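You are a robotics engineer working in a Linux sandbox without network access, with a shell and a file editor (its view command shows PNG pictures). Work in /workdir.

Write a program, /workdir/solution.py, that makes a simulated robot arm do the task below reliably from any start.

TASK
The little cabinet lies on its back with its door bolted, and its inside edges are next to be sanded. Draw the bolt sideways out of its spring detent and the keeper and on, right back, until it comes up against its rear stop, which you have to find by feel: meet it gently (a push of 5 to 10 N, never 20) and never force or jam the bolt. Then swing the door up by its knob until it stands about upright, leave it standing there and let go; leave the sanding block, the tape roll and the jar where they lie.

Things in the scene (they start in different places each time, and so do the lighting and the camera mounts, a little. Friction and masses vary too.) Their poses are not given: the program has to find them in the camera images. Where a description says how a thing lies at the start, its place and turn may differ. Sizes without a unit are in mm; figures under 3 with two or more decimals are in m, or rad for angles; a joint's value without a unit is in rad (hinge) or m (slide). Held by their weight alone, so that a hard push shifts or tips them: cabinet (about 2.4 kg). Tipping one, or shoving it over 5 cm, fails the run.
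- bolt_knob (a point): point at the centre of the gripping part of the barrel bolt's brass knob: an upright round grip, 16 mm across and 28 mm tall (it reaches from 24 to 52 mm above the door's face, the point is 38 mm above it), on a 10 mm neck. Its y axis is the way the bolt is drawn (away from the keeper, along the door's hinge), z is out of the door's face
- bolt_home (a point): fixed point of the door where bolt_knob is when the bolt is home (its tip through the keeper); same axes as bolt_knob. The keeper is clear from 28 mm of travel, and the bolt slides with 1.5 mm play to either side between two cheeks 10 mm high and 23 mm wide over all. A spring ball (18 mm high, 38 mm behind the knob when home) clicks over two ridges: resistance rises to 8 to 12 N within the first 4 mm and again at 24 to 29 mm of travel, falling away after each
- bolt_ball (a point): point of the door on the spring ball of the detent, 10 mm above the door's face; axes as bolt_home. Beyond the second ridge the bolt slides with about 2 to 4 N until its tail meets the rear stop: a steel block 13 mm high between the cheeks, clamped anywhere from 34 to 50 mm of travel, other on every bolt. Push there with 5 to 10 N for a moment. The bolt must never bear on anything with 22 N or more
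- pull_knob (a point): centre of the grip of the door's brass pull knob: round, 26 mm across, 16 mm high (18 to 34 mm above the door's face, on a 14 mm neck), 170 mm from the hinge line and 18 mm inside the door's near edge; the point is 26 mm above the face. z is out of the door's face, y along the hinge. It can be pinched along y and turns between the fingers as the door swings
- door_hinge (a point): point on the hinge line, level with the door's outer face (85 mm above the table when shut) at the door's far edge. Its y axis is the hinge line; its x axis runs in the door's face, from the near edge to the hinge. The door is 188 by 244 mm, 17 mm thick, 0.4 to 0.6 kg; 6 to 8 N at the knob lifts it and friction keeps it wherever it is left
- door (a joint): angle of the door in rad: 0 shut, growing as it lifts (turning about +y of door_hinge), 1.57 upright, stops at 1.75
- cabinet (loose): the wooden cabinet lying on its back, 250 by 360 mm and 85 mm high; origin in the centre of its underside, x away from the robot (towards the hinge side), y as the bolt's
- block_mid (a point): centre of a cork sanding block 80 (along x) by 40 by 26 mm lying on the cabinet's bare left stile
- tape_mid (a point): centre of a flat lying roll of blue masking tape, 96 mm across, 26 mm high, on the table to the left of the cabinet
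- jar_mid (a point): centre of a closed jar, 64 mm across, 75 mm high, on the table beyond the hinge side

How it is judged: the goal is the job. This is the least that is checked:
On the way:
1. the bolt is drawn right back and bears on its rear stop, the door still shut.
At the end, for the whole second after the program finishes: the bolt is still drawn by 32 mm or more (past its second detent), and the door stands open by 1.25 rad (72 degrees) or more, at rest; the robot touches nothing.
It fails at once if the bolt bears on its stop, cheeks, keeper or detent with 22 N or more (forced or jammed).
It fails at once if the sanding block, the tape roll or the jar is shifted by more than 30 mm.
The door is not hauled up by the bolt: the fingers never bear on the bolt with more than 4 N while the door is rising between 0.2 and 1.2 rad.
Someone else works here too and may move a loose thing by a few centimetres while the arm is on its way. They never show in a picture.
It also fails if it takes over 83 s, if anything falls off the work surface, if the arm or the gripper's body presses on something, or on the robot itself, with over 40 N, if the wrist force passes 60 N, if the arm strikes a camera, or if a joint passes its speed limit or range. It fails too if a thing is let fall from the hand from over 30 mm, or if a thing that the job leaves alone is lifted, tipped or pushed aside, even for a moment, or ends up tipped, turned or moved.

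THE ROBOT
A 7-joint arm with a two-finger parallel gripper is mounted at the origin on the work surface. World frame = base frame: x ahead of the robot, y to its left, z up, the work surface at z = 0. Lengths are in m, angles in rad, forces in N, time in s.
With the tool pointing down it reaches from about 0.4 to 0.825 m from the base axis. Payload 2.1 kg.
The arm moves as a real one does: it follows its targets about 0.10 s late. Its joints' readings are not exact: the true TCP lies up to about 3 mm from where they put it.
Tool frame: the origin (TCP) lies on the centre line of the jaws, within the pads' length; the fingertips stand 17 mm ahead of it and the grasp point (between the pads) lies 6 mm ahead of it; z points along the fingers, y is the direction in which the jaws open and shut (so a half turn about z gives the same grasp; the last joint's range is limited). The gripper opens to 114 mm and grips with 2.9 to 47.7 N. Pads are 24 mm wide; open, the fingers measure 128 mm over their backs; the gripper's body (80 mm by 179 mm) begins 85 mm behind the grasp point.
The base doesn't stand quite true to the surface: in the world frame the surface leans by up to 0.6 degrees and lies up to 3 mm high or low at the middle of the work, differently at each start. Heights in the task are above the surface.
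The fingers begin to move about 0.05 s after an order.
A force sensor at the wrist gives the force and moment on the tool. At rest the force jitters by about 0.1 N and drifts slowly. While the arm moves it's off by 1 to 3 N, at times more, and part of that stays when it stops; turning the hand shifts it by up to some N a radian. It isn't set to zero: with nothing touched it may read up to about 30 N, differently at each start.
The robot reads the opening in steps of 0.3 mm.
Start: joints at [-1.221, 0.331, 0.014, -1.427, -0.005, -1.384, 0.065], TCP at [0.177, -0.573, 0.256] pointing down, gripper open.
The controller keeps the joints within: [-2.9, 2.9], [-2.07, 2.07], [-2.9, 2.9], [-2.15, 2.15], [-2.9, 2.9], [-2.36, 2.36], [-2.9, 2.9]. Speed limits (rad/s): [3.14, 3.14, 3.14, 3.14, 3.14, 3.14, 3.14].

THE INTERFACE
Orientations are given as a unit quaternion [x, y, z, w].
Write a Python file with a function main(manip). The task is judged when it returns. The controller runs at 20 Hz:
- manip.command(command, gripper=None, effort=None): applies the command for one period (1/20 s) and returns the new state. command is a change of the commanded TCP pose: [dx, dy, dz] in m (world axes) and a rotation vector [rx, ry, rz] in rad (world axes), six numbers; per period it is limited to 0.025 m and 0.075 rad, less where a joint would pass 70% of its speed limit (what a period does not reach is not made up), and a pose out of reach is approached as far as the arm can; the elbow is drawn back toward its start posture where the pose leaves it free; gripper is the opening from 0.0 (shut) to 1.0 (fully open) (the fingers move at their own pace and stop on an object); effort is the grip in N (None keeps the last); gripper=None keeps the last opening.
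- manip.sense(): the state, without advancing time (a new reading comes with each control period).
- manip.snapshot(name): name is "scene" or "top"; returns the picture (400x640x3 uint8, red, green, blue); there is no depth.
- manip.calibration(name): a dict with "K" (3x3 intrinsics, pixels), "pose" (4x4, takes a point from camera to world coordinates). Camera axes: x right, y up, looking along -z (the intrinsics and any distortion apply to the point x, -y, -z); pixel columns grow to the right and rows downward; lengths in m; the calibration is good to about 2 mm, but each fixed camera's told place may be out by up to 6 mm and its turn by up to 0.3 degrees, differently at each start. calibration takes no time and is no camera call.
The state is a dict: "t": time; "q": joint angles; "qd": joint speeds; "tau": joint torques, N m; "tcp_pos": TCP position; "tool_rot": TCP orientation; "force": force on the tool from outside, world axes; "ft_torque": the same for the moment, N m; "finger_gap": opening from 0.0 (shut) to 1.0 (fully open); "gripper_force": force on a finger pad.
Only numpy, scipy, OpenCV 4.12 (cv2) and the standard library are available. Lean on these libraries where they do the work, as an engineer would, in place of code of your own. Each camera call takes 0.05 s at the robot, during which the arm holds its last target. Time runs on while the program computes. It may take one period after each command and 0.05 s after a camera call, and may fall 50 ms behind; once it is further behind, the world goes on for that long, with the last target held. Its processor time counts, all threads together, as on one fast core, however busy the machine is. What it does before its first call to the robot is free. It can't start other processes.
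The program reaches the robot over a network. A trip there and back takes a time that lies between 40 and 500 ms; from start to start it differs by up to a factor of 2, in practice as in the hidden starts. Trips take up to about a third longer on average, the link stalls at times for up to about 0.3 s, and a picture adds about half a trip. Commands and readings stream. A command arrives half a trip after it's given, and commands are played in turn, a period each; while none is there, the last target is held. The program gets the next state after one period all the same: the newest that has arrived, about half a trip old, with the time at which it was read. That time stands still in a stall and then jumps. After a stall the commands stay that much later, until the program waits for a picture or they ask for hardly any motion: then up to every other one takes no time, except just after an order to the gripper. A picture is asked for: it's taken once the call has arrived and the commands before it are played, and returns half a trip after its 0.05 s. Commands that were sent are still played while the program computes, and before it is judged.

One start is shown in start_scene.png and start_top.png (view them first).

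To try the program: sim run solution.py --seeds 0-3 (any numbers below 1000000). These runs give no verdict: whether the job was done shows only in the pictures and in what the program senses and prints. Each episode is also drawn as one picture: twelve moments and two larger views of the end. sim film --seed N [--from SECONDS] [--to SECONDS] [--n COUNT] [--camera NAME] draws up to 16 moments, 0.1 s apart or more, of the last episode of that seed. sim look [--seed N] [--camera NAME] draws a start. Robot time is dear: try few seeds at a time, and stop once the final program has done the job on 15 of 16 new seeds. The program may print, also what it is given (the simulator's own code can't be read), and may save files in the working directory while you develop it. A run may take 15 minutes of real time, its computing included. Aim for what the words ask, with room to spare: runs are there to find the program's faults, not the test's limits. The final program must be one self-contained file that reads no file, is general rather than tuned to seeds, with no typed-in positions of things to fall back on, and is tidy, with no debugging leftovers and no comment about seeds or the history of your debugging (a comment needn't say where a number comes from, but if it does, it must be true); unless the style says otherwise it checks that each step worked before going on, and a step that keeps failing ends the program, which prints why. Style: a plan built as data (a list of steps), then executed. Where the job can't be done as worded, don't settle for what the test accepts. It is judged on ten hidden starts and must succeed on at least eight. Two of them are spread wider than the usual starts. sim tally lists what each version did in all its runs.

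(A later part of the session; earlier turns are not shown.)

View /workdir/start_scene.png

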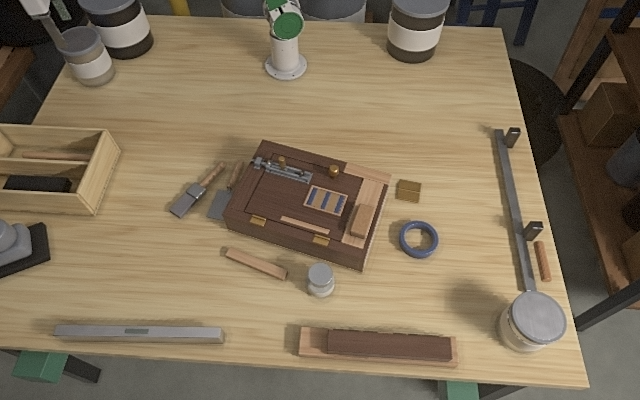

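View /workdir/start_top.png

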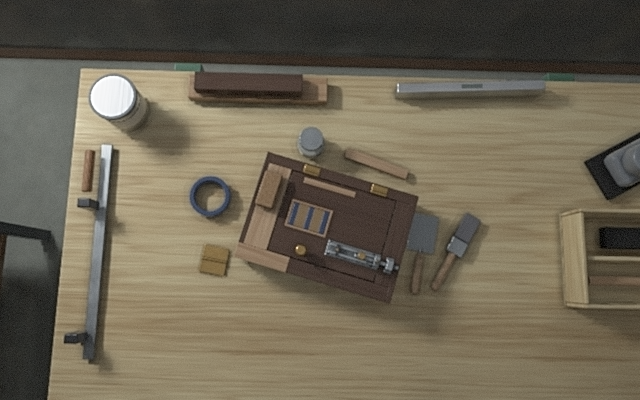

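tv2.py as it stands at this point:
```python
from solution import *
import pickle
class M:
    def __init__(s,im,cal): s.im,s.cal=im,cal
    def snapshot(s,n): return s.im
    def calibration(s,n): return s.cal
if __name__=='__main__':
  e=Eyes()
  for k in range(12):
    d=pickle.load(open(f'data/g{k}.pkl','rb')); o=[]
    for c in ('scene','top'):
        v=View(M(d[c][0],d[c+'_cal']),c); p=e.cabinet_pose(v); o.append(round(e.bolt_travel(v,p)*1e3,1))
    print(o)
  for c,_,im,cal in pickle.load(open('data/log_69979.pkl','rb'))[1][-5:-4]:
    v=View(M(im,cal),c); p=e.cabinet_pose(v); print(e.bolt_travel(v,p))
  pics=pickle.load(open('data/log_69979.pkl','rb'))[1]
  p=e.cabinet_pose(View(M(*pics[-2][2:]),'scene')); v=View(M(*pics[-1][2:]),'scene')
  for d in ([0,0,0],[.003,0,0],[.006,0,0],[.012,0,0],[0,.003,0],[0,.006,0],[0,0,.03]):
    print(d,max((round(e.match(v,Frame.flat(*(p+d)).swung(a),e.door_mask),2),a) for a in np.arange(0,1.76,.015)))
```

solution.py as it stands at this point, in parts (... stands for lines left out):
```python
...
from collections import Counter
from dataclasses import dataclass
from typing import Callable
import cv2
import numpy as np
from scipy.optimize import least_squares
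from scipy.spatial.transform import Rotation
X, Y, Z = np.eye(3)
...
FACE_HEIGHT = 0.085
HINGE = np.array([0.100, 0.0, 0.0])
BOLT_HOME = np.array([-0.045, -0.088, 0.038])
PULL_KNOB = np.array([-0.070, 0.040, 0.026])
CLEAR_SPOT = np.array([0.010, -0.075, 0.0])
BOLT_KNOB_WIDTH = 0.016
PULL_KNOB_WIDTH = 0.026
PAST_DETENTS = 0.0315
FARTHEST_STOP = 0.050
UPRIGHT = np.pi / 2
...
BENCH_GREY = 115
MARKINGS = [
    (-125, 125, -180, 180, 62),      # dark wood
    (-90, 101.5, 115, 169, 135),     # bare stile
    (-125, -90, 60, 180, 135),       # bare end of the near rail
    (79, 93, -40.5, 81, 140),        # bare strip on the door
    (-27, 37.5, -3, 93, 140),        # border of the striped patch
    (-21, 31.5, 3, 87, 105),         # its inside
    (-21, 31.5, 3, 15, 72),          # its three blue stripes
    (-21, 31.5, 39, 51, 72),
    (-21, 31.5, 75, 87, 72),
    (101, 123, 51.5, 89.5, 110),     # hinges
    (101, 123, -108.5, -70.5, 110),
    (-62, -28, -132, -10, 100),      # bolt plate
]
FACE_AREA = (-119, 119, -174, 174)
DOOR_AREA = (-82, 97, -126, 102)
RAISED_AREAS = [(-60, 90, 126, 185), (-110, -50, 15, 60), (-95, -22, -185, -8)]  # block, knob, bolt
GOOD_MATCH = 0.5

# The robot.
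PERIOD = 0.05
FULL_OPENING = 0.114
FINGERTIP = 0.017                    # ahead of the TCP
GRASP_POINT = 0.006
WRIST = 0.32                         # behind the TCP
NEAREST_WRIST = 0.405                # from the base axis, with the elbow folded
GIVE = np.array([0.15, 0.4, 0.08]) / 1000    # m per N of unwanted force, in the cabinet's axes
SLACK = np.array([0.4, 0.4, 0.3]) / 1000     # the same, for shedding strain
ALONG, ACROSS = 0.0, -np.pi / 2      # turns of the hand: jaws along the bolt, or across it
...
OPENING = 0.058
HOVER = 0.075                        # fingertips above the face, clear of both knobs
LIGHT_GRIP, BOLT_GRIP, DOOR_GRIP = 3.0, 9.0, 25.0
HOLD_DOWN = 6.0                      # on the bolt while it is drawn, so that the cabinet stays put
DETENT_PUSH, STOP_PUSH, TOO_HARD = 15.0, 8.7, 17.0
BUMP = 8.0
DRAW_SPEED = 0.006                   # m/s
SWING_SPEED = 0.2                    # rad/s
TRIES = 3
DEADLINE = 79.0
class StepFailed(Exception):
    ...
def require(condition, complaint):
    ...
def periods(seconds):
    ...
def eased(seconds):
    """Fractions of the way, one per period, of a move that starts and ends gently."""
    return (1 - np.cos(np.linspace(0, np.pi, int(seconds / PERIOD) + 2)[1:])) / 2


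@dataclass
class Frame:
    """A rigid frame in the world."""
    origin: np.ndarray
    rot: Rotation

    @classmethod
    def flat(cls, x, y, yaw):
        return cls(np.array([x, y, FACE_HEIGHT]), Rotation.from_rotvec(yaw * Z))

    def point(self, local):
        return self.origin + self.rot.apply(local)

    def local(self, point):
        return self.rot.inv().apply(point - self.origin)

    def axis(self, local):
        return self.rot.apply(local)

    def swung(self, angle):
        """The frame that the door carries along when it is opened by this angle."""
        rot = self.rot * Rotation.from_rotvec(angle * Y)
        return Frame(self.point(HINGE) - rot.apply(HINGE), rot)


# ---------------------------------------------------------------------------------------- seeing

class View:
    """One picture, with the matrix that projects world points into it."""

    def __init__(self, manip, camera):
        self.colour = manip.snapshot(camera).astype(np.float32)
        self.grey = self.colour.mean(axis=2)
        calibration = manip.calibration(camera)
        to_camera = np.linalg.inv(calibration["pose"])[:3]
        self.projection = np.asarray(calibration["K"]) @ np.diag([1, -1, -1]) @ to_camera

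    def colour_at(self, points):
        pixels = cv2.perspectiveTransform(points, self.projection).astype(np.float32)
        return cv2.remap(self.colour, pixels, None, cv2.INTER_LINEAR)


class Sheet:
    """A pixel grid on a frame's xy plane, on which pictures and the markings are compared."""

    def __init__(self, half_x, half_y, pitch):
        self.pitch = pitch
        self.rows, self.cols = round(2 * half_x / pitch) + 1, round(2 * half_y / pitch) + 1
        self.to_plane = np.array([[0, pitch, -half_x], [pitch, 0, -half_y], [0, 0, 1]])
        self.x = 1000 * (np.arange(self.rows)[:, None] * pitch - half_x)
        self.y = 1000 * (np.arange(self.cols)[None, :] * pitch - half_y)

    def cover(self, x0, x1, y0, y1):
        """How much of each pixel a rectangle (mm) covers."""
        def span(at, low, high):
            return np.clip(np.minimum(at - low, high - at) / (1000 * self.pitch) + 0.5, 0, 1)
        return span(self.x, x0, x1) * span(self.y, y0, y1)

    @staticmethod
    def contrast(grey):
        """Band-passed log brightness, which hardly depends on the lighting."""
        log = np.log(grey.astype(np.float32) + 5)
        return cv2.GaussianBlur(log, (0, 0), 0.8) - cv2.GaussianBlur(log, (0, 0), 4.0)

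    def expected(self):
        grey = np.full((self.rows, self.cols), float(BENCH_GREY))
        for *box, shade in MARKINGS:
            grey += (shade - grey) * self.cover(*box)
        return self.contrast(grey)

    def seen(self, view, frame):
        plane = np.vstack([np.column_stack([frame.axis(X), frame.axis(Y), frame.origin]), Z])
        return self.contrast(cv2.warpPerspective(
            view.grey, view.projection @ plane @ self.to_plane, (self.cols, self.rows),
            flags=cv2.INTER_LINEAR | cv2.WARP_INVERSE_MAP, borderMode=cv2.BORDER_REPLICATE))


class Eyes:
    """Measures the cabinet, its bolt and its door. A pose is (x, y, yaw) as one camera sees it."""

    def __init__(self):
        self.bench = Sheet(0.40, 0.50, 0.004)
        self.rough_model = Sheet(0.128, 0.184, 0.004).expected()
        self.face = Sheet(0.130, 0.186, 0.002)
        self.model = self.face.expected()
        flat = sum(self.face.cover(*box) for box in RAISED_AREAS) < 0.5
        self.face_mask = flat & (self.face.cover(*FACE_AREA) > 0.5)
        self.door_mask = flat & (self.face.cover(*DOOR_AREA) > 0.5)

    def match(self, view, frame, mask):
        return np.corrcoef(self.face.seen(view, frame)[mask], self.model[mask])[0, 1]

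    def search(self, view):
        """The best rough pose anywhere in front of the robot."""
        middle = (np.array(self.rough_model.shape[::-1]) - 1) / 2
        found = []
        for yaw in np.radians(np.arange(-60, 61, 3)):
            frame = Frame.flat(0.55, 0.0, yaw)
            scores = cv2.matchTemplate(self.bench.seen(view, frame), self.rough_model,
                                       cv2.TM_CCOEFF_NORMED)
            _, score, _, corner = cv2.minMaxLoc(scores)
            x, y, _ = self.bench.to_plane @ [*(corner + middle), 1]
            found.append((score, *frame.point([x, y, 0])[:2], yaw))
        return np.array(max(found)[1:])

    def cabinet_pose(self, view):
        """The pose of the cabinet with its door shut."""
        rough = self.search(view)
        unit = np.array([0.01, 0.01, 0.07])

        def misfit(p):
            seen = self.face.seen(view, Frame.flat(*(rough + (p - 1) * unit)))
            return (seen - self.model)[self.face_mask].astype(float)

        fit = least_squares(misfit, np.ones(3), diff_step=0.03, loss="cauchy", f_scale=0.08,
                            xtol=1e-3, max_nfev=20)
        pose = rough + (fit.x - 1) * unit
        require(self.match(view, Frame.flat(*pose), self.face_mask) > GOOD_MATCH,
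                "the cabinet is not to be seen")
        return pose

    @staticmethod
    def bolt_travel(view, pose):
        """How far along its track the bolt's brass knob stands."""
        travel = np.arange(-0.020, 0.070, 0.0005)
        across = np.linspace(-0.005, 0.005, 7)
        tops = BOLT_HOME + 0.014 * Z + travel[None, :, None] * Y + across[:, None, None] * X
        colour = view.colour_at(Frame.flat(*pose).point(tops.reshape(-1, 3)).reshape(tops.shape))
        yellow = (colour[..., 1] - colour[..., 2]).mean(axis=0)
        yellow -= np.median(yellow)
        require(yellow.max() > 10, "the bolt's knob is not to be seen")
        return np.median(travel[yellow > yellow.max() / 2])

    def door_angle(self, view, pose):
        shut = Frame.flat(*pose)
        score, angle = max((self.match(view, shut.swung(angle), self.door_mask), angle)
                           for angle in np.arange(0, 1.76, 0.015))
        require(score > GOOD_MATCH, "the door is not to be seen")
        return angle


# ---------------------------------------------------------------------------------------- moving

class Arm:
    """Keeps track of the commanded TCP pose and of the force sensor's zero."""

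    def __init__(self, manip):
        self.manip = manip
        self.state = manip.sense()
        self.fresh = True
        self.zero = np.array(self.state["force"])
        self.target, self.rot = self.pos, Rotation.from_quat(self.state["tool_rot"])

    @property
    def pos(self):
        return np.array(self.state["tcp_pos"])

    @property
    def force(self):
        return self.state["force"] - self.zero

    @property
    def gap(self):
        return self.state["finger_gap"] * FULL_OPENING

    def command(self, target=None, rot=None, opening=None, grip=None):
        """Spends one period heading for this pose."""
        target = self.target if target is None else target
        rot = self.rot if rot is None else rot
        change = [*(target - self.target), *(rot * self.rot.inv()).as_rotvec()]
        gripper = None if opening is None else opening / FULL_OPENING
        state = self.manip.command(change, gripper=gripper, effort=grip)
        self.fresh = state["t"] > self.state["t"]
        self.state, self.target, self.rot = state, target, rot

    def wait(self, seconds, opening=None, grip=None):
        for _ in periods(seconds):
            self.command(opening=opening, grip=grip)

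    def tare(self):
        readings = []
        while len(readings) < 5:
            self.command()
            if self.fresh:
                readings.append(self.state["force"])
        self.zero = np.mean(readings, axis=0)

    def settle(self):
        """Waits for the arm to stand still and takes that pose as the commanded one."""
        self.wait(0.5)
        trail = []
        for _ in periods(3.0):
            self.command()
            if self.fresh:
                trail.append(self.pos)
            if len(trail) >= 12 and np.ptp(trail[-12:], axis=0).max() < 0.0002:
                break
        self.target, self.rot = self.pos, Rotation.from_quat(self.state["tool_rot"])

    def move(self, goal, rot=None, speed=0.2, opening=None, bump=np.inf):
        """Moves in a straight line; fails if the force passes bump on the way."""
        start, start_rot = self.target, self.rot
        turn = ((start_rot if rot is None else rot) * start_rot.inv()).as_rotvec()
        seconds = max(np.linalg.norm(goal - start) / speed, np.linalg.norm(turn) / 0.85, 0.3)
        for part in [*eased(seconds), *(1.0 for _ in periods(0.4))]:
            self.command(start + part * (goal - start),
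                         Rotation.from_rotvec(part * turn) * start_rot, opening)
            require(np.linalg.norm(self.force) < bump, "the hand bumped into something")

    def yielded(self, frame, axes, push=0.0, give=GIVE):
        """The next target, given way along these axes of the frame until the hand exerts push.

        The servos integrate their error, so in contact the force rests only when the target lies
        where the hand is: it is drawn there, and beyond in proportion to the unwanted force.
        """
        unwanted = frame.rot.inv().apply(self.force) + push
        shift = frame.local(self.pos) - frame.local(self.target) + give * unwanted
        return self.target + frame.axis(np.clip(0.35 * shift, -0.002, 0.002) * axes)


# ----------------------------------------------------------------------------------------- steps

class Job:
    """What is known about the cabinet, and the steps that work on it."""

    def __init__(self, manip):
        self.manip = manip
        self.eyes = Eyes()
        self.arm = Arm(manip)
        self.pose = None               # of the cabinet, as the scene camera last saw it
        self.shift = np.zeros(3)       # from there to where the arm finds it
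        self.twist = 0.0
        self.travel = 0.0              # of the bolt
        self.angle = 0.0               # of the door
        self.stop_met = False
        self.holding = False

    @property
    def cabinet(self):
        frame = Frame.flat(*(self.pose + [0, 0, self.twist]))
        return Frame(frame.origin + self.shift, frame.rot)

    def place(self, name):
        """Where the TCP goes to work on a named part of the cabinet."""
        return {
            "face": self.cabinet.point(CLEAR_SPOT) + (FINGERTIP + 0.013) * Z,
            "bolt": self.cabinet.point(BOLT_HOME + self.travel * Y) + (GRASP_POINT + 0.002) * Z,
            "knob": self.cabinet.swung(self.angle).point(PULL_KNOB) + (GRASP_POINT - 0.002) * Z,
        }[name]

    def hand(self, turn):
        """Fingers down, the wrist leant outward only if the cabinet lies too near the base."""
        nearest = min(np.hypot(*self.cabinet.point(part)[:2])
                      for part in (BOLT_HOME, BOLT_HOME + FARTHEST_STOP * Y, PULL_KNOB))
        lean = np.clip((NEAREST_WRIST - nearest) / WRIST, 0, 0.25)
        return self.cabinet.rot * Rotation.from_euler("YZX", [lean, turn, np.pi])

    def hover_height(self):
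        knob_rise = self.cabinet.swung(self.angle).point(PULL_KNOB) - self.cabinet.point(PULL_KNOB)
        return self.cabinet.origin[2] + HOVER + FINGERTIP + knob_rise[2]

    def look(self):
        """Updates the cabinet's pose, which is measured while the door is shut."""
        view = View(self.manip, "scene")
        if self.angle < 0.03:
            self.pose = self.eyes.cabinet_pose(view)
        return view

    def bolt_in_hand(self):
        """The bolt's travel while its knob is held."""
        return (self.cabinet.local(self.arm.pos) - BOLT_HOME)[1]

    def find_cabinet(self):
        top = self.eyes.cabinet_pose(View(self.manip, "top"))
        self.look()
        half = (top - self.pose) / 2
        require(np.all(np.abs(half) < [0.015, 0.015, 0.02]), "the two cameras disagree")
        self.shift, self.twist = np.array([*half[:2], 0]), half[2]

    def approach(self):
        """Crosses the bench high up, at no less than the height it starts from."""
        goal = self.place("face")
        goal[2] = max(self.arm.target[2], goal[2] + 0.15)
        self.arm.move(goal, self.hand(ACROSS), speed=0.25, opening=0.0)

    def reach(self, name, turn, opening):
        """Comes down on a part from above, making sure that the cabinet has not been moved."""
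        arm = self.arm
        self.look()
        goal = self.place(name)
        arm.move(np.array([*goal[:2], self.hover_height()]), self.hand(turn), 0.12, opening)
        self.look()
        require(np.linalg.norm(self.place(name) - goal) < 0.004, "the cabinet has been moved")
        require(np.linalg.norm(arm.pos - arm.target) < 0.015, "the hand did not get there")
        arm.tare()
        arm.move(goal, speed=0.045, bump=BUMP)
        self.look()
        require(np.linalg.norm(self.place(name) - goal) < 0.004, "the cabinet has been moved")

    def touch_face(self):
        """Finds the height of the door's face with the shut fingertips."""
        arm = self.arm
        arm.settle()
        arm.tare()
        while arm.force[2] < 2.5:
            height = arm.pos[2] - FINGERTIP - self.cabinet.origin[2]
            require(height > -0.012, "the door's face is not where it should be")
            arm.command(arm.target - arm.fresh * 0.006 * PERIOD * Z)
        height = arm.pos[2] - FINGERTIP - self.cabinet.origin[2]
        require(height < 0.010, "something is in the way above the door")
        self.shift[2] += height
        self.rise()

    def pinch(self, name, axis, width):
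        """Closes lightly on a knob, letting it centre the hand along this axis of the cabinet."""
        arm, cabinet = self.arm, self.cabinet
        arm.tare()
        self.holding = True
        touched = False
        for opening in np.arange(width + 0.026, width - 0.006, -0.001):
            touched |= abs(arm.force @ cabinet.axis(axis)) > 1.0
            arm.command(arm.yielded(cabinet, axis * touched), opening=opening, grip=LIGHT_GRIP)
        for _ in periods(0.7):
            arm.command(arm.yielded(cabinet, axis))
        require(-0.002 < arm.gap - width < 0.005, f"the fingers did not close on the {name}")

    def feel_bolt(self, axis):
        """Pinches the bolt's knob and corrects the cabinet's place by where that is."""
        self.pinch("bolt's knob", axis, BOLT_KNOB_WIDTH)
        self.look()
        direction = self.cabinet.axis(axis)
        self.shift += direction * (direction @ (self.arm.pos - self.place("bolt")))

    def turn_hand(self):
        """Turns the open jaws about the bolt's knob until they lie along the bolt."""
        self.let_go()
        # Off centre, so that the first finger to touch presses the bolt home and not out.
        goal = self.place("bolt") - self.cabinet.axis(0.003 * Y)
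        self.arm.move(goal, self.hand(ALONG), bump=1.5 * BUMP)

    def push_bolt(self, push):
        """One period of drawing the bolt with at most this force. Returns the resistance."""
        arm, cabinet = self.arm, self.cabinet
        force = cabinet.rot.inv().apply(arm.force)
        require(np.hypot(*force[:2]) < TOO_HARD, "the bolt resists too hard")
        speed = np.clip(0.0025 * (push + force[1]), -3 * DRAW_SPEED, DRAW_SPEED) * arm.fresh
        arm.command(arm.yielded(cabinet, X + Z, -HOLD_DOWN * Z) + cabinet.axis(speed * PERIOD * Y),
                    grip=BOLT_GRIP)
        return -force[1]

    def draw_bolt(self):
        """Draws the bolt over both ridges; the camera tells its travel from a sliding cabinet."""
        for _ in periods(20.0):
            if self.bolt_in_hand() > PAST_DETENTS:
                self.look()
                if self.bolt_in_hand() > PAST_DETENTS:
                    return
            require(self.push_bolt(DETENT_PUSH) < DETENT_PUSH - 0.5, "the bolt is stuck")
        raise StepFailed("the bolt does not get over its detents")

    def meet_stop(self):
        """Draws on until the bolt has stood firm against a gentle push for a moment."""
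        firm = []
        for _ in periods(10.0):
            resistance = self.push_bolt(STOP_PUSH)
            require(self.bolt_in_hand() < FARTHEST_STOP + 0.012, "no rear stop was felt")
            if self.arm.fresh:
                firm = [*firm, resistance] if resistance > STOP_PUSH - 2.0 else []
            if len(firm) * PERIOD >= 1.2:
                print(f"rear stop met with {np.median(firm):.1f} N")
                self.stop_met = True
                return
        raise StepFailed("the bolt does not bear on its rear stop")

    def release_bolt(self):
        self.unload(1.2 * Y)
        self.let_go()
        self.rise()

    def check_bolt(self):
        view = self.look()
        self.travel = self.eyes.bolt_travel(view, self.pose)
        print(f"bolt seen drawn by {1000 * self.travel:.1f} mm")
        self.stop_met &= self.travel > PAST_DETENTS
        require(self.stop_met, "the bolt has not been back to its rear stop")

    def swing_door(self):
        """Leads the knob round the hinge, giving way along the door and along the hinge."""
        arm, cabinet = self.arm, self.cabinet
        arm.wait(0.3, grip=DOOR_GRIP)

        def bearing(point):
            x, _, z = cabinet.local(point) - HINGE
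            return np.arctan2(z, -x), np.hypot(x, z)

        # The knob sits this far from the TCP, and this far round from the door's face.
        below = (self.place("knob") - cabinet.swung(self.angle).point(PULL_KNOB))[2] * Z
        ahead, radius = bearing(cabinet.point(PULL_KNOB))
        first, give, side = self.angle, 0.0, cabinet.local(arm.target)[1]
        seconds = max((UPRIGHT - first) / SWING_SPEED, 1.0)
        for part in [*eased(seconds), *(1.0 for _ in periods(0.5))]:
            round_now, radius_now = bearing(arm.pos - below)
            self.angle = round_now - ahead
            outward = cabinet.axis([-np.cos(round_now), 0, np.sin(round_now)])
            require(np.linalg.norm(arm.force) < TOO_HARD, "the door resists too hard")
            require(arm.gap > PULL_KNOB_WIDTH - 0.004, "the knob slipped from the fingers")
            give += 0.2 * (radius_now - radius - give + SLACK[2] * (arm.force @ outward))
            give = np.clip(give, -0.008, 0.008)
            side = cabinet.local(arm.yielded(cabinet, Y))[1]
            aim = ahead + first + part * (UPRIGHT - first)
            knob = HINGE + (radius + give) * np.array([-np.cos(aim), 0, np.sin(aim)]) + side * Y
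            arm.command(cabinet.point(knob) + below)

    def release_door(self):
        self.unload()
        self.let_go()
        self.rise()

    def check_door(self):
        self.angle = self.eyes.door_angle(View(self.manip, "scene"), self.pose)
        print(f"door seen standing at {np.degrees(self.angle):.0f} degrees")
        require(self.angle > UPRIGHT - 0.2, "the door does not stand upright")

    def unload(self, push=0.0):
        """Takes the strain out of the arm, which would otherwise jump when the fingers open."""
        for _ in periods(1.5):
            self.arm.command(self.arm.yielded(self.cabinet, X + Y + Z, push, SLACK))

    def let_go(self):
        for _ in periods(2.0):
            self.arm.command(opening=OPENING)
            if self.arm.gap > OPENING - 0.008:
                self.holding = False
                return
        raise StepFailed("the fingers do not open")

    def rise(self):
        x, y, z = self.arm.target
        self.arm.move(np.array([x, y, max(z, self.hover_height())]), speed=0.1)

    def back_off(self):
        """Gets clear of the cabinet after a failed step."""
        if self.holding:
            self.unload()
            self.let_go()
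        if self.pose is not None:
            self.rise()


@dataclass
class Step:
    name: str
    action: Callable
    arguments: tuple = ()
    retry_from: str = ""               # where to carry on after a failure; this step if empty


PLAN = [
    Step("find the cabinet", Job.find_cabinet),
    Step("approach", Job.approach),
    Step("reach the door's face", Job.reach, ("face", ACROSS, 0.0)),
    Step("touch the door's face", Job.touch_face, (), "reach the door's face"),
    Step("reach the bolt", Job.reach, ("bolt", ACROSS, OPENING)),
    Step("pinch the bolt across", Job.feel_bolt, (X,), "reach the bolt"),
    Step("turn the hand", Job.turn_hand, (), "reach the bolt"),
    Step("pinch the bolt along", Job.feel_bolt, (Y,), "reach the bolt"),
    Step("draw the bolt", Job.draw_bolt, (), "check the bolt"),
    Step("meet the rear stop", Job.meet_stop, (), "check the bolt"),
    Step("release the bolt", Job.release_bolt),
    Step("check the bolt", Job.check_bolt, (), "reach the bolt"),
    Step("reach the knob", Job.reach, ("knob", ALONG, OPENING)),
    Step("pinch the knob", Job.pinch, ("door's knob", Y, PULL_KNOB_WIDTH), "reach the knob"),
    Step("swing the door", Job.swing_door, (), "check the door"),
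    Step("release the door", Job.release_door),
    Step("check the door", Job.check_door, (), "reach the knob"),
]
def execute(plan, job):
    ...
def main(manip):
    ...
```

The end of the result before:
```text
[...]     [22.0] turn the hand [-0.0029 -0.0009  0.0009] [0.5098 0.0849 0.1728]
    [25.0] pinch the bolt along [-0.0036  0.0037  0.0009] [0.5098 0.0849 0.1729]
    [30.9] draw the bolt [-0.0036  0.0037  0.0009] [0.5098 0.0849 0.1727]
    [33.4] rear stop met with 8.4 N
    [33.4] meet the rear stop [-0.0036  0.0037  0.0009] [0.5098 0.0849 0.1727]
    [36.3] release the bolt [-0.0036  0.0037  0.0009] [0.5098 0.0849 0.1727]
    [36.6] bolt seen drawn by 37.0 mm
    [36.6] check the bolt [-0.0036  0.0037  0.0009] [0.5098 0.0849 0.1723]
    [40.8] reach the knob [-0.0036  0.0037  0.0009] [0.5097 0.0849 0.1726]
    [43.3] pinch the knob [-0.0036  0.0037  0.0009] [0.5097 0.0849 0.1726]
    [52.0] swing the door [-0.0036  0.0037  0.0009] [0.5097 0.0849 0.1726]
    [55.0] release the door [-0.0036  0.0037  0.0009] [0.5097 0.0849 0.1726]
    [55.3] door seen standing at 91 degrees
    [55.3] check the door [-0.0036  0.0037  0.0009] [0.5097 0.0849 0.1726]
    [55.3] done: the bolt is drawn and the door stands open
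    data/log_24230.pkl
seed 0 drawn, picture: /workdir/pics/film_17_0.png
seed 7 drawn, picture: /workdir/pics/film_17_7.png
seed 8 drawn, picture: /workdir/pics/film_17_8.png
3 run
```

```bash
cd /workdir; python3 pl.py data/log_11613.pkl 1 24 pics/p0.png; python3 pl.py data/log_14116.pkl 16 55
```

View /workdir/pics/p0.png

View /workdir/pics/p.png

```text
(array([0.  , 0.02, 0.03, 0.04, 0.05, 0.06, 0.07, 0.12, 0.13, 0.17, 0.19,
       0.21, 0.23, 0.24, 0.26, 0.27, 0.28, 0.29, 0.32, 0.36, 0.42, 0.44]), array([ 24,   5,  18, 168, 355, 168,  16,   3,   1,   1,   1,   3,   1,
         1,   5,   3,   1,   1,   1,   1,   2,   1]))
(array([0.  , 0.02, 0.03, 0.04, 0.05, 0.06, 0.07, 0.08, 0.1 , 0.12, 0.13,
       0.15, 0.23, 0.26, 0.27, 0.28, 0.29, 0.37, 0.38, 0.48]), array([ 17,   6,  54, 196, 471, 210,  43,   1,   2,   2,   1,   1,   1,
         1,   3,   4,   3,   1,   1,   1]))
```

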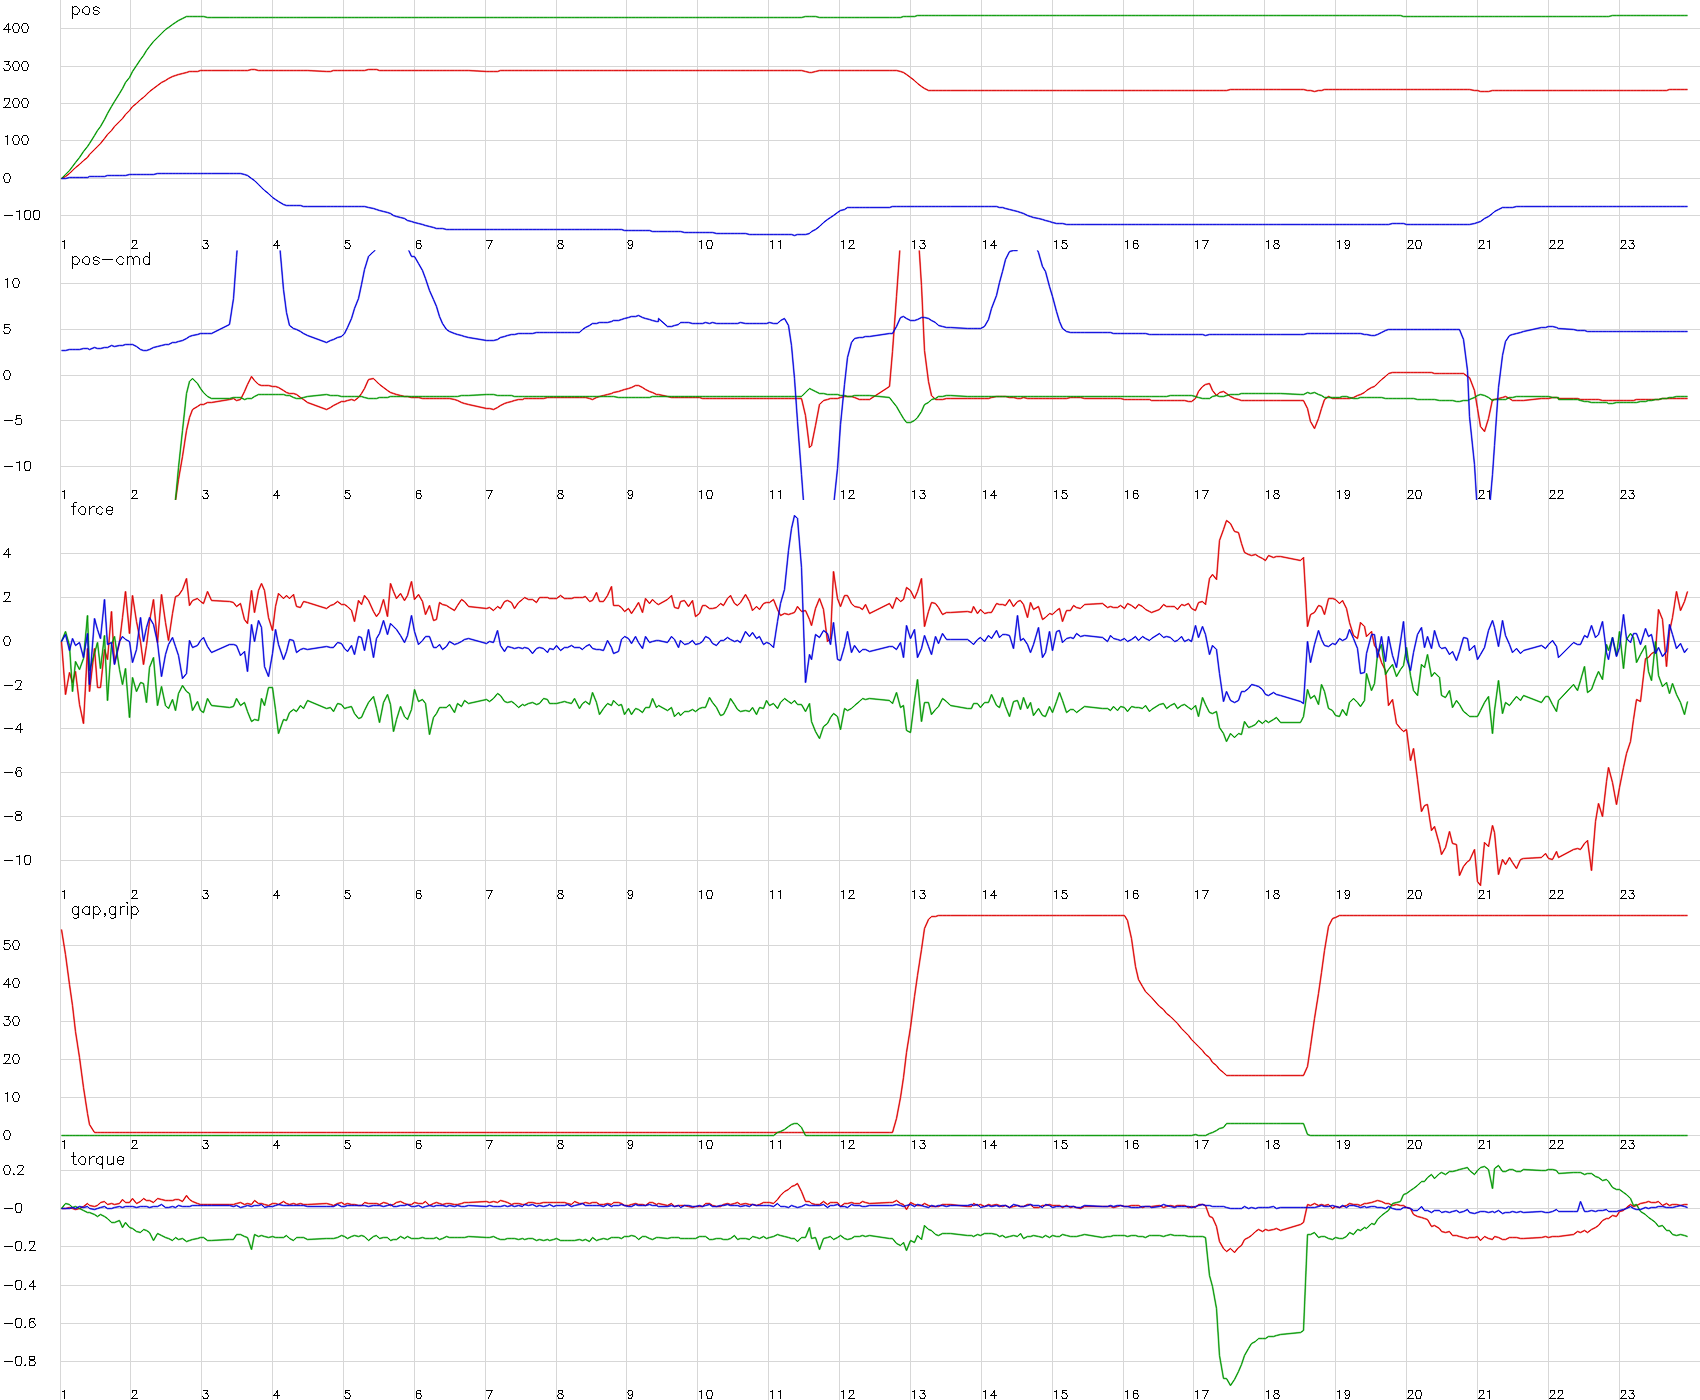

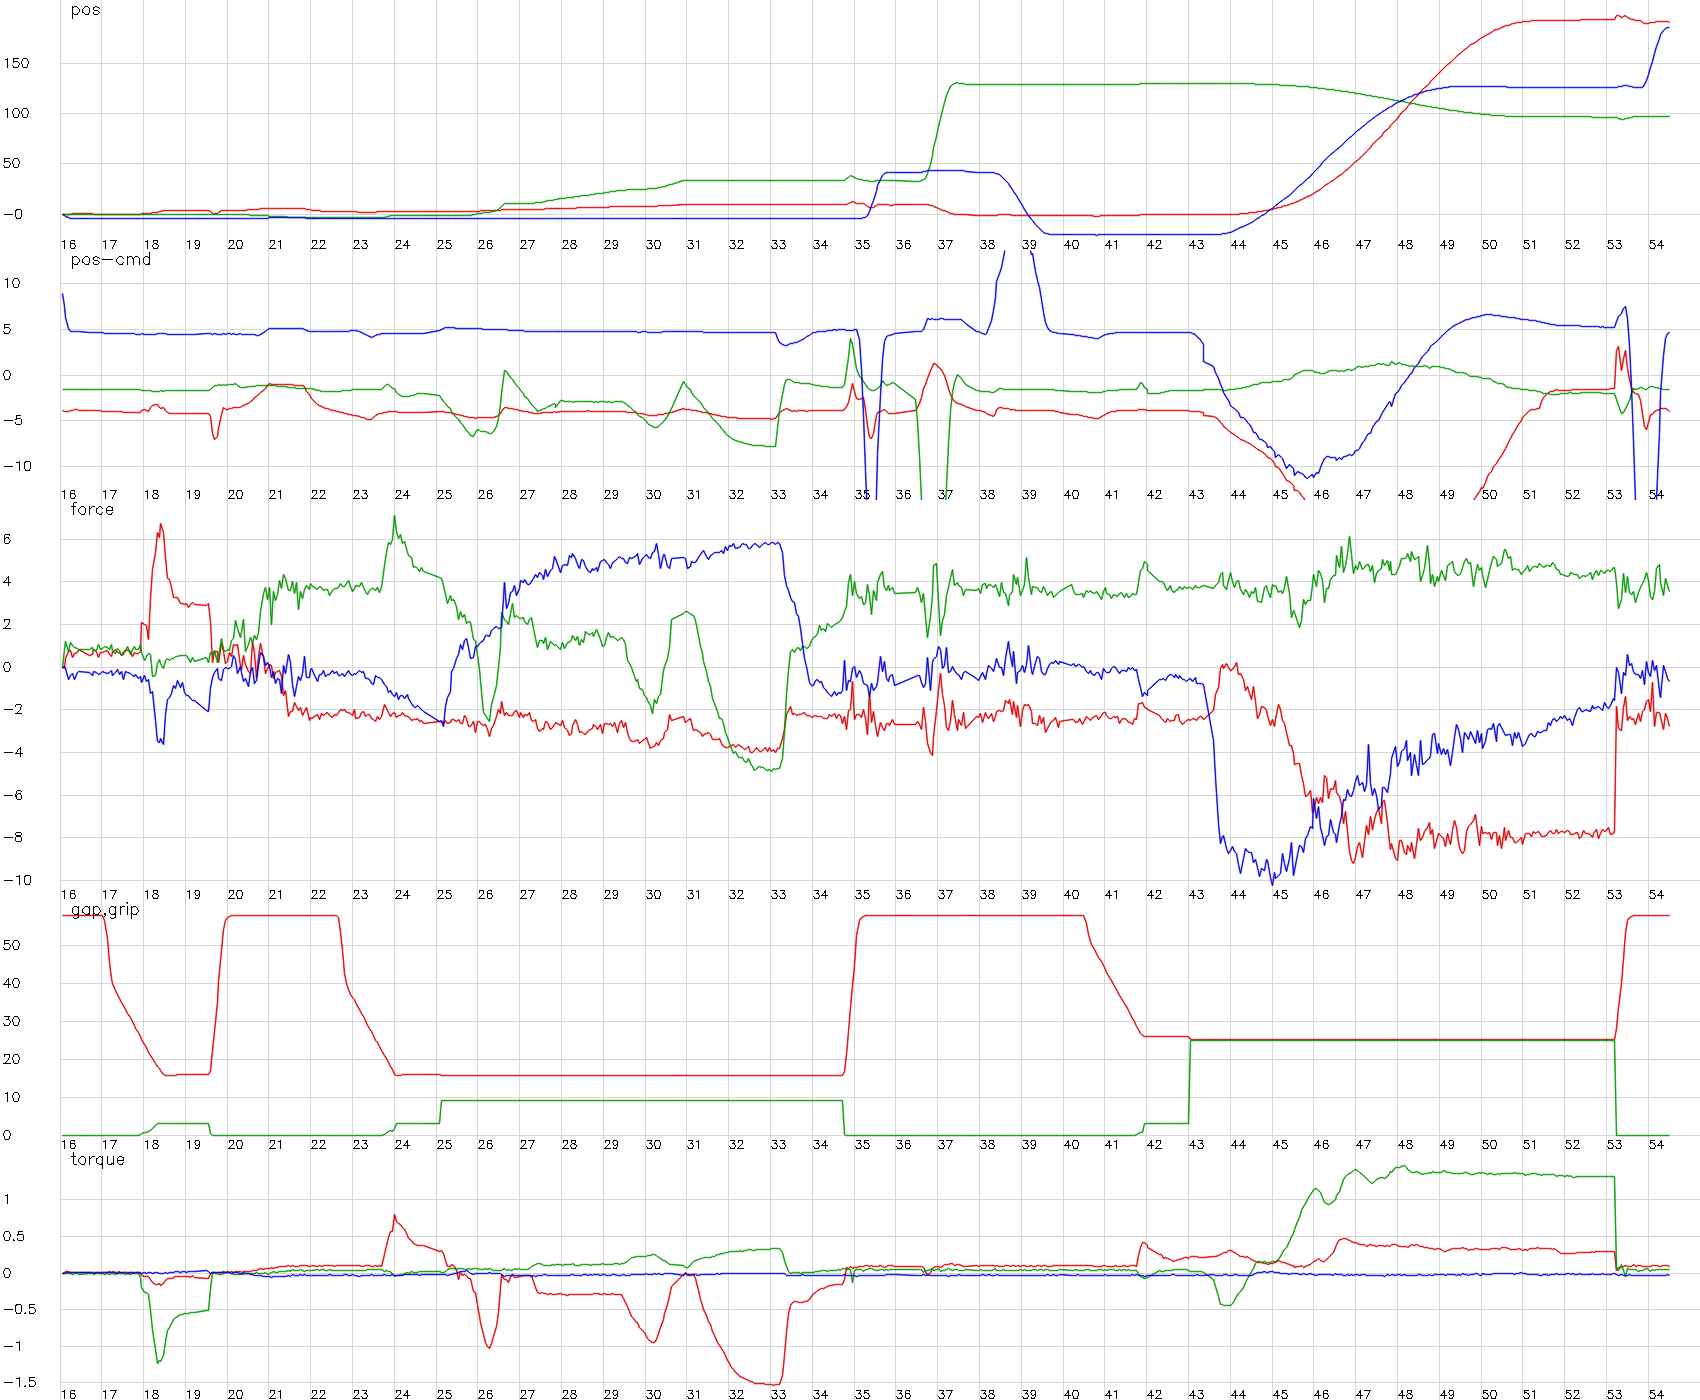

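```bash
cd /workdir; cat > ed2.py <<'E'
s=open('solution.py').read()
def rep(a,b):
    global s
    assert s.count(a)==1,a
    s=s.replace(a,b)
rep(", bump=1.5 * BUMP)",")")
a=s.index("    def door_angle"); b=s.index("# ---",a)
s=s[:a]+'''    def door_angle(self, view, pose, near):
        """The door's angle, searched near a guess; the cabinet may have slid a little from pose."""
        shut = Frame.flat(*pose)
        found = []
        for angle in np.arange(max(near - 0.5, 0), min(near + 0.5, 1.76), 0.02):
            scores = cv2.matchTemplate(self.wide_face.seen(view, shut.swung(angle)), self.model,
                                       cv2.TM_CCOEFF_NORMED, mask=self.door_mask)
            found.append((scores.max(), angle))
        score, angle = max(found)
        require(score > DOOR_MATCH, "the door is not to be seen")
        return angle


'''+s[b:]
rep("self.door_mask = flat & (self.face.cover(*DOOR_AREA) > 0.5)","self.door_mask = (flat & (self.face.cover(*DOOR_AREA) > 0.5)).astype(np.uint8)\n        self.wide_face = Sheet(0.150, 0.200, 0.002)")
rep('''    def match(self, view, frame, mask):
        return np.corrcoef(self.face.seen(view, frame)[mask], self.model[mask])[0, 1]

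''','')
rep('''        pose = rough + (fit.x - 1) * unit
        require(self.match(view, Frame.flat(*pose), self.face_mask) > GOOD_MATCH,
                "the cabinet is not to be seen")
        return pose
''','''        model = self.model[self.face_mask]
        require(np.corrcoef(fit.fun + model, model)[0, 1] > CABINET_MATCH,
                "the cabinet is not to be seen")
        return rough + (fit.x - 1) * unit
''')
rep("GOOD_MATCH = 0.5","CABINET_MATCH, DOOR_MATCH = 0.5, 0.4         # least correlation with the markings")
rep('"scene"), self.pose)\n        print(f"door','"scene"), self.pose, self.angle)\n        print(f"door')
rep("BOLT_HOME + 0.014 * Z","BOLT_HOME + 0.014 * Z")
rep('''        self.unload()
        self.let_go()
        self.rise()

    def check_door''','''        self.unload(-2.0 * X)
        self.let_go()
        self.rise()

    def check_door''')
open('solution.py','w').write(s)
E
python3 ed2.py; cat > tv4.py <<'E'
from tv2 import *
import time,sys
cv2.setNumThreads(1)
e=Eyes()
for f in sys.argv[1:]:
  pics=pickle.load(open(f,'rb'))[1]
  p=e.cabinet_pose(View(M(*pics[-2][2:]),'scene')); v=View(M(*pics[-1][2:]),'scene')
  print([round(float(cv2.matchTemplate(e.wide_face.seen(v,Frame.flat(*p).swung(a)),e.model,cv2.TM_CCOEFF_NORMED,mask=e.door_mask).max()),2) for a in np.arange(.9,1.77,.06)])
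  for d in ([0,0,0],[.003,0,0],[.008,0,0],[0,.006,0],[0,0,.03]):
    t=time.time()
    try: print(d,e.door_angle(v,p+d,1.55),round(time.time()-t,2),end='; ')
    except StepFailed as x: print(d,x,end='; ')
  print(e.door_angle(View(M(*pics[-2][2:]),'scene'),p,.1))
E
python3 tv4.py data/log_{69979,14116,24230}.pkl
```

```text
[0.19, 0.19, 0.16, 0.16, 0.16, 0.2, 0.22, 0.23, 0.24, 0.28, 0.3, 0.58, 0.49, 0.43, 0.27]
[0, 0, 0] 1.5700000000000005 0.15; [0.003, 0, 0] 1.5900000000000005 0.15; [0.008, 0, 0] 1.5900000000000005 0.15; [0, 0.006, 0] 1.5700000000000005 0.15; [0, 0, 0.03] 1.5900000000000005 0.15; 0.0
[0.21, 0.17, 0.18, 0.25, 0.26, 0.24, 0.21, 0.21, 0.25, 0.28, 0.3, 0.44, 0.52, 0.42, 0.24]
[0, 0, 0] 1.5900000000000005 0.15; [0.003, 0, 0] 1.6100000000000005 0.15; [0.008, 0, 0] 1.6100000000000005 0.15; [0, 0.006, 0] 1.5900000000000005 0.15; [0, 0, 0.03] 1.6100000000000005 0.15; 0.02
[0.16, 0.18, 0.21, 0.24, 0.25, 0.24, 0.24, 0.3, 0.33, 0.36, 0.35, 0.58, 0.6, 0.46, 0.32]
[0, 0, 0] 1.5900000000000005 0.15; [0.003, 0, 0] 1.5900000000000005 0.15; [0.008, 0, 0] 1.5900000000000005 0.15; [0, 0.006, 0] 1.5900000000000005 0.15; [0, 0, 0.03] 1.6100000000000005 0.15; 0.0
```

```bash
cd /workdir; cat > tv5.py <<'E'
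from tv2 import *
import sys
e=Eyes()
for sg in (0.01,1.5,2.5):
 B=lambda a:cv2.GaussianBlur(a,(0,0),sigmaX=.5,sigmaY=sg)
 for f in sys.argv[1:]:
  pics=pickle.load(open(f,'rb'))[1]
  p=e.cabinet_pose(View(M(*pics[-2][2:]),'scene')); v=View(M(*pics[-1][2:]),'scene')
  print(sg,[round(float(cv2.matchTemplate(B(e.wide_face.seen(v,Frame.flat(*p).swung(a))),B(e.model),cv2.TM_CCOEFF_NORMED,mask=e.door_mask).max()),2) for a in np.arange(1.1,1.77,.04)])
  if sg<1: cv2.imwrite('pics/d.png',cv2.resize(np.hstack([e.face.seen(v,Frame.flat(*p).swung(1.59)),e.model*e.door_mask])*200+128,None,fx=4,fy=4).clip(0,255).astype(np.uint8))
E
python3 tv5.py data/log_{69979,14116,24230}.pkl
```

View /workdir/pics/d.png

```text
0.01 [0.13, 0.16, 0.19, 0.2, 0.22, 0.22, 0.22, 0.24, 0.27, 0.29, 0.29, 0.45, 0.62, 0.49, 0.46, 0.37, 0.28]
0.01 [0.26, 0.27, 0.26, 0.23, 0.21, 0.2, 0.22, 0.25, 0.26, 0.29, 0.3, 0.33, 0.55, 0.53, 0.46, 0.37, 0.24]
0.01 [0.24, 0.25, 0.25, 0.24, 0.24, 0.28, 0.32, 0.33, 0.35, 0.36, 0.35, 0.47, 0.64, 0.6, 0.49, 0.42, 0.32]
1.5 [0.17, 0.19, 0.21, 0.24, 0.26, 0.26, 0.25, 0.26, 0.29, 0.34, 0.36, 0.52, 0.62, 0.55, 0.5, 0.43, 0.31]
1.5 [0.26, 0.28, 0.28, 0.28, 0.27, 0.26, 0.28, 0.31, 0.31, 0.34, 0.36, 0.43, 0.56, 0.55, 0.49, 0.41, 0.29]
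1.5 [0.25, 0.26, 0.27, 0.27, 0.28, 0.3, 0.34, 0.37, 0.38, 0.39, 0.42, 0.55, 0.66, 0.65, 0.55, 0.48, 0.38]
2.5 [0.19, 0.21, 0.23, 0.25, 0.26, 0.28, 0.29, 0.31, 0.36, 0.42, 0.47, 0.56, 0.61, 0.58, 0.52, 0.46, 0.34]
2.5 [0.27, 0.29, 0.3, 0.32, 0.32, 0.33, 0.34, 0.38, 0.38, 0.42, 0.45, 0.5, 0.56, 0.55, 0.49, 0.43, 0.33]
2.5 [0.21, 0.23, 0.25, 0.27, 0.29, 0.33, 0.35, 0.38, 0.41, 0.44, 0.49, 0.58, 0.64, 0.64, 0.57, 0.5, 0.42]
```

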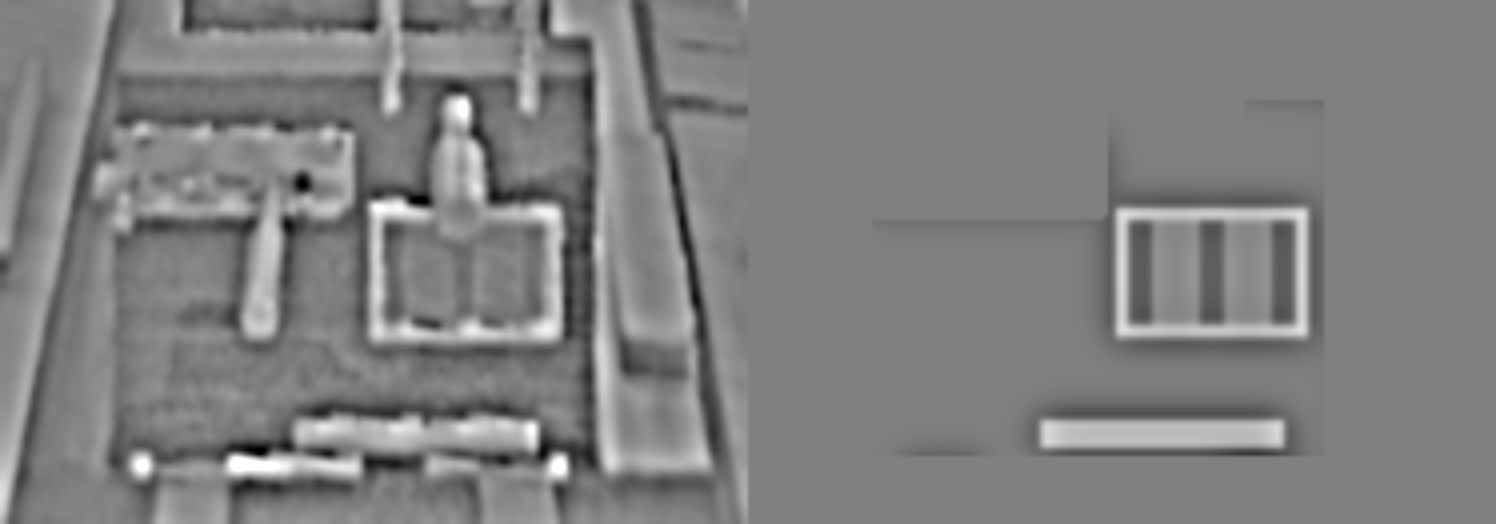

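```bash
cd /workdir; sed -i 's/^DOOR_AREA = .*/DOOR_AREA = (-34, 94, -20, 102)              # the patch and the strip/' solution.py; python3 tv4.py data/log_{69979,14116,24230}.pkl
cat > lr.sh <<'E'
cat solution.py logwrap.py > dev.py; sim run dev.py --seeds $1 > out_$1.txt; grep -E "^seed.*ran|^seed.*(fail|error)|peaks|failed|stopped|met with|seen|done|log_|Error|pinch the bolt along|find the cab|check the door|Trace" out_$1.txt
E
bash lr.sh 0,12,13,14
```

```text
[0.26, 0.26, 0.23, 0.18, 0.2, 0.27, 0.28, 0.33, 0.29, 0.36, 0.44, 0.71, 0.61, 0.59, 0.34]
[0, 0, 0] 1.5700000000000005 0.14; [0.003, 0, 0] 1.5900000000000005 0.14; [0.008, 0, 0] 1.5900000000000005 0.14; [0, 0.006, 0] 1.5700000000000005 0.14; [0, 0, 0.03] 1.5900000000000005 0.15; 0.0
[0.26, 0.22, 0.21, 0.3, 0.35, 0.34, 0.3, 0.29, 0.35, 0.36, 0.39, 0.61, 0.67, 0.61, 0.32]
[0, 0, 0] 1.5900000000000005 0.14; [0.003, 0, 0] 1.6100000000000005 0.14; [0.008, 0, 0] 1.5900000000000005 0.14; [0, 0.006, 0] 1.5900000000000005 0.14; [0, 0, 0.03] 1.6100000000000005 0.14; 0.02
[0.2, 0.23, 0.28, 0.3, 0.32, 0.29, 0.31, 0.37, 0.4, 0.4, 0.4, 0.69, 0.7, 0.63, 0.4]
[0, 0, 0] 1.5900000000000005 0.14; [0.003, 0, 0] 1.5900000000000005 0.14; [0.008, 0, 0] 1.5900000000000005 0.14; [0, 0.006, 0] 1.5900000000000005 0.14; [0, 0, 0.03] 1.5900000000000005 0.14; 0.0
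seed 0: ran (56.32 s, 1.38 s of it while the program computed)
  peaks (forces smoothed over 0.04 s; joint_speed as a share of its limit): {'wrist_N': 10.28, 'joint_speed': 0.42}
    [0.4] find the cabinet [0.0074 0.0008 0.    ] [ 0.4991 -0.0245 -0.2863]
    [24.1] pinch the bolt along [0.01   0.001  0.0021] [ 0.4991 -0.0245 -0.2864]
    [33.4] rear stop met with 8.6 N
    [36.4] bolt seen drawn by 38.0 mm
    [54.9] door seen standing at 91 degrees
    [54.9] check the door [0.01   0.001  0.0021] [ 0.4992 -0.0245 -0.2869]
    [54.9] done: the bolt is drawn and the door stands open
    data/log_11613.pkl
seed 12: ran (58.9 s, 1.25 s of it while the program computed)
  peaks (forces smoothed over 0.04 s; joint_speed as a share of its limit): {'wrist_N': 9.66, 'joint_speed': 0.41}
    [0.4] find the cabinet [-0.0014  0.0021  0.    ] [0.6021 0.15   0.276 ]
    [24.8] pinch the bolt along [-0.0013  0.0013  0.0027] [0.6022 0.15   0.2769]
    [35.8] rear stop met with 8.5 N
    [39.0] bolt seen drawn by 47.3 mm
    [57.5] door seen standing at 90 degrees
    [57.5] check the door [-0.0013  0.0013  0.0027] [0.6021 0.15   0.2754]
    [57.5] done: the bolt is drawn and the door stands open
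    data/log_67392.pkl
seed 13: ran (59.83 s, 1.24 s of it while the program computed)
  peaks (forces smoothed over 0.04 s; joint_speed as a share of its limit): {'wrist_N': 10.89, 'joint_speed': 0.42}
    [0.5] find the cabinet [0.0057 0.0019 0.    ] [ 0.551   0.1281 -0.1433]
    [25.7] pinch the bolt along [ 0.0046 -0.0003  0.001 ] [ 0.5509  0.1281 -0.1444]
    [36.6] rear stop met with 8.3 N
    [39.9] bolt seen drawn by 46.0 mm
    [58.5] door seen standing at 90 degrees
    [58.5] check the door [ 0.0046 -0.0003  0.001 ] [ 0.5512  0.128  -0.1407]
    [58.5] done: the bolt is drawn and the door stands open
    data/log_71139.pkl
seed 14: ran (59.1 s, 1.28 s of it while the program computed)
  peaks (forces smoothed over 0.04 s; joint_speed as a share of its limit): {'wrist_N': 9.86, 'joint_speed': 0.41}
    [0.5] find the cabinet [-0.0002  0.0004  0.    ] [0.5228 0.0379 0.2173]
    [24.7] pinch the bolt along [ 0.0007 -0.0033  0.0012] [0.5228 0.0379 0.2173]
    [36.0] rear stop met with 8.5 N
    [39.2] bolt seen drawn by 50.5 mm
    [57.8] door seen standing at 90 degrees
    [57.8] check the door [ 0.0007 -0.0033  0.0012] [0.5228 0.0379 0.2171]
    [57.8] done: the bolt is drawn and the door stands open
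    data/log_29889.pkl
```

```bash
cd /workdir; cat > st.py <<'E'
from tv2 import *
import sys,re
np.set_printoptions(suppress=True,linewidth=220,precision=1)
e=Eyes(); diffs=[]
for f in sys.argv[1:]:
  txt=open(f).read()
  for seed,lg in zip(re.findall(r'seed (\d+): ',txt),re.findall(r'data/log_\d+.pkl',txt)):
    rows,pics,marks=pickle.load(open(lg,'rb'))
    def mk(n): return [i for i,m in marks if m.startswith(n)][-1]
    F=np.array([r[3]['force'] for r in rows]); P=np.array([r[3]['tcp_pos'] for r in rows]); G=np.array([r[3]['finger_gap'] for r in rows])*114;Q=np.array([r[3]['q'] for r in rows])
    sc=[p for p in pics if p[0]=='scene']
    v0,v1=View(M(*sc[0][2:]),'s'),View(M(*sc[-1][2:]),'s')
    p0=e.cabinet_pose(v0); p1=e.cabinet_pose(View(M(*sc[-2][2:]),'s'))
    R=Frame.flat(*p1).rot.inv()
    try:
      a=mk('turn the hand'); f_=R.apply(F-F[a:a+5].mean(0)); b,c,d=mk('pinch the bolt along'),mk('draw the bolt'),mk('meet the rear')
      k=mk('reach the knob'); g=R.apply(F-F[k:k+5].mean(0)); s0,s1=mk('pinch the knob'),mk('swing')
    except IndexError: print(seed,'incomplete'); continue
    # final cabinet pose from the frame only
    m=e.face_mask&((e.face.cover(-125,125,113,180)+e.face.cover(103,125,-180,180))>.5)
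    fit=least_squares(lambda p:(e.face.seen(v1,Frame.flat(*(p1+(p-1)*[.01,.01,.07])))-e.model)[m].astype(float),np.ones(3),diff_step=.03,loss='cauchy',f_scale=.08)
    print(seed,f'pinch {np.abs(f_[a:b,1]).max():.1f} ridge {-f_[b:c,1].min():.1f} stoppeak {-f_[c:d,1].min():.1f} lat {np.abs(f_[b:d,0]).max():.1f} down {f_[b:d,2].max():.1f} travel {R.apply(P[d]-P[b])[1]*1e3:.1f} back {R.apply(P[d+29]-P[d])[1]*1e3:.1f}',
      'swing',np.abs(g[s0:s1]).max(0),'left',g[s1+28],'slide',(p1-p0)*1e3,(fit.x-1)*[10,10,70],'q4',round(Q[:,3].min(),2),round(Q[:,3].max(),2),'q7',round(Q[:,6].max(),2))
    diffs.append(np.clip(128+(v1.colour-v0.colour),0,255).astype(np.uint8)[60:320,120:480,::-1])
while len(diffs)%4: diffs.append(diffs[0]*0)
cv2.imwrite('pics/diff.png',np.vstack([np.hstack(diffs[i:i+4]) for i in range(0,len(diffs),4)]))
E
python3 st.py out_0,12,13,14.txt
```

View /workdir/pics/diff.png

```text
0 pinch 4.8 ridge 6.0 stoppeak 8.8 lat 1.4 down 6.0 travel 37.2 back -0.3 swing [ 6.9  2.2 10.4] left [ 2.   0.6 -2.4] slide [ 0.1  0.  -0.6] [ 0.9 -0.  -0.8] q4 -1.98 -1.18 q7 1.77
12 pinch 2.1 ridge 5.8 stoppeak 8.8 lat 1.2 down 7.4 travel 47.3 back -0.3 swing [6.2 1.7 9.5] left [ 1.8  0.1 -3.3] slide [ 0.1  0.1 -0.5] [ 2.4 -0.4 12.1] q4 -1.77 -0.78 q7 1.58
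13 pinch 1.1 ridge 6.1 stoppeak 8.7 lat 1.7 down 7.2 travel 46.1 back -0.3 swing [ 7.1  1.7 10.1] left [ 1.8  0.9 -3. ] slide [ 0.2 -0.1  2.6] [-0.  -0.4 -4.4] q4 -1.87 -0.97 q7 1.95
14 pinch 1.5 ridge 6.3 stoppeak 8.8 lat 1.7 down 6.9 travel 50.1 back -0.3 swing [ 6.7  1.5 10.5] left [ 2.  -0.1 -2.7] slide [ 0.  -0.  -0.2] [ 0.2 -0.4 -0. ] q4 -1.99 -1.17 q7 1.42
```

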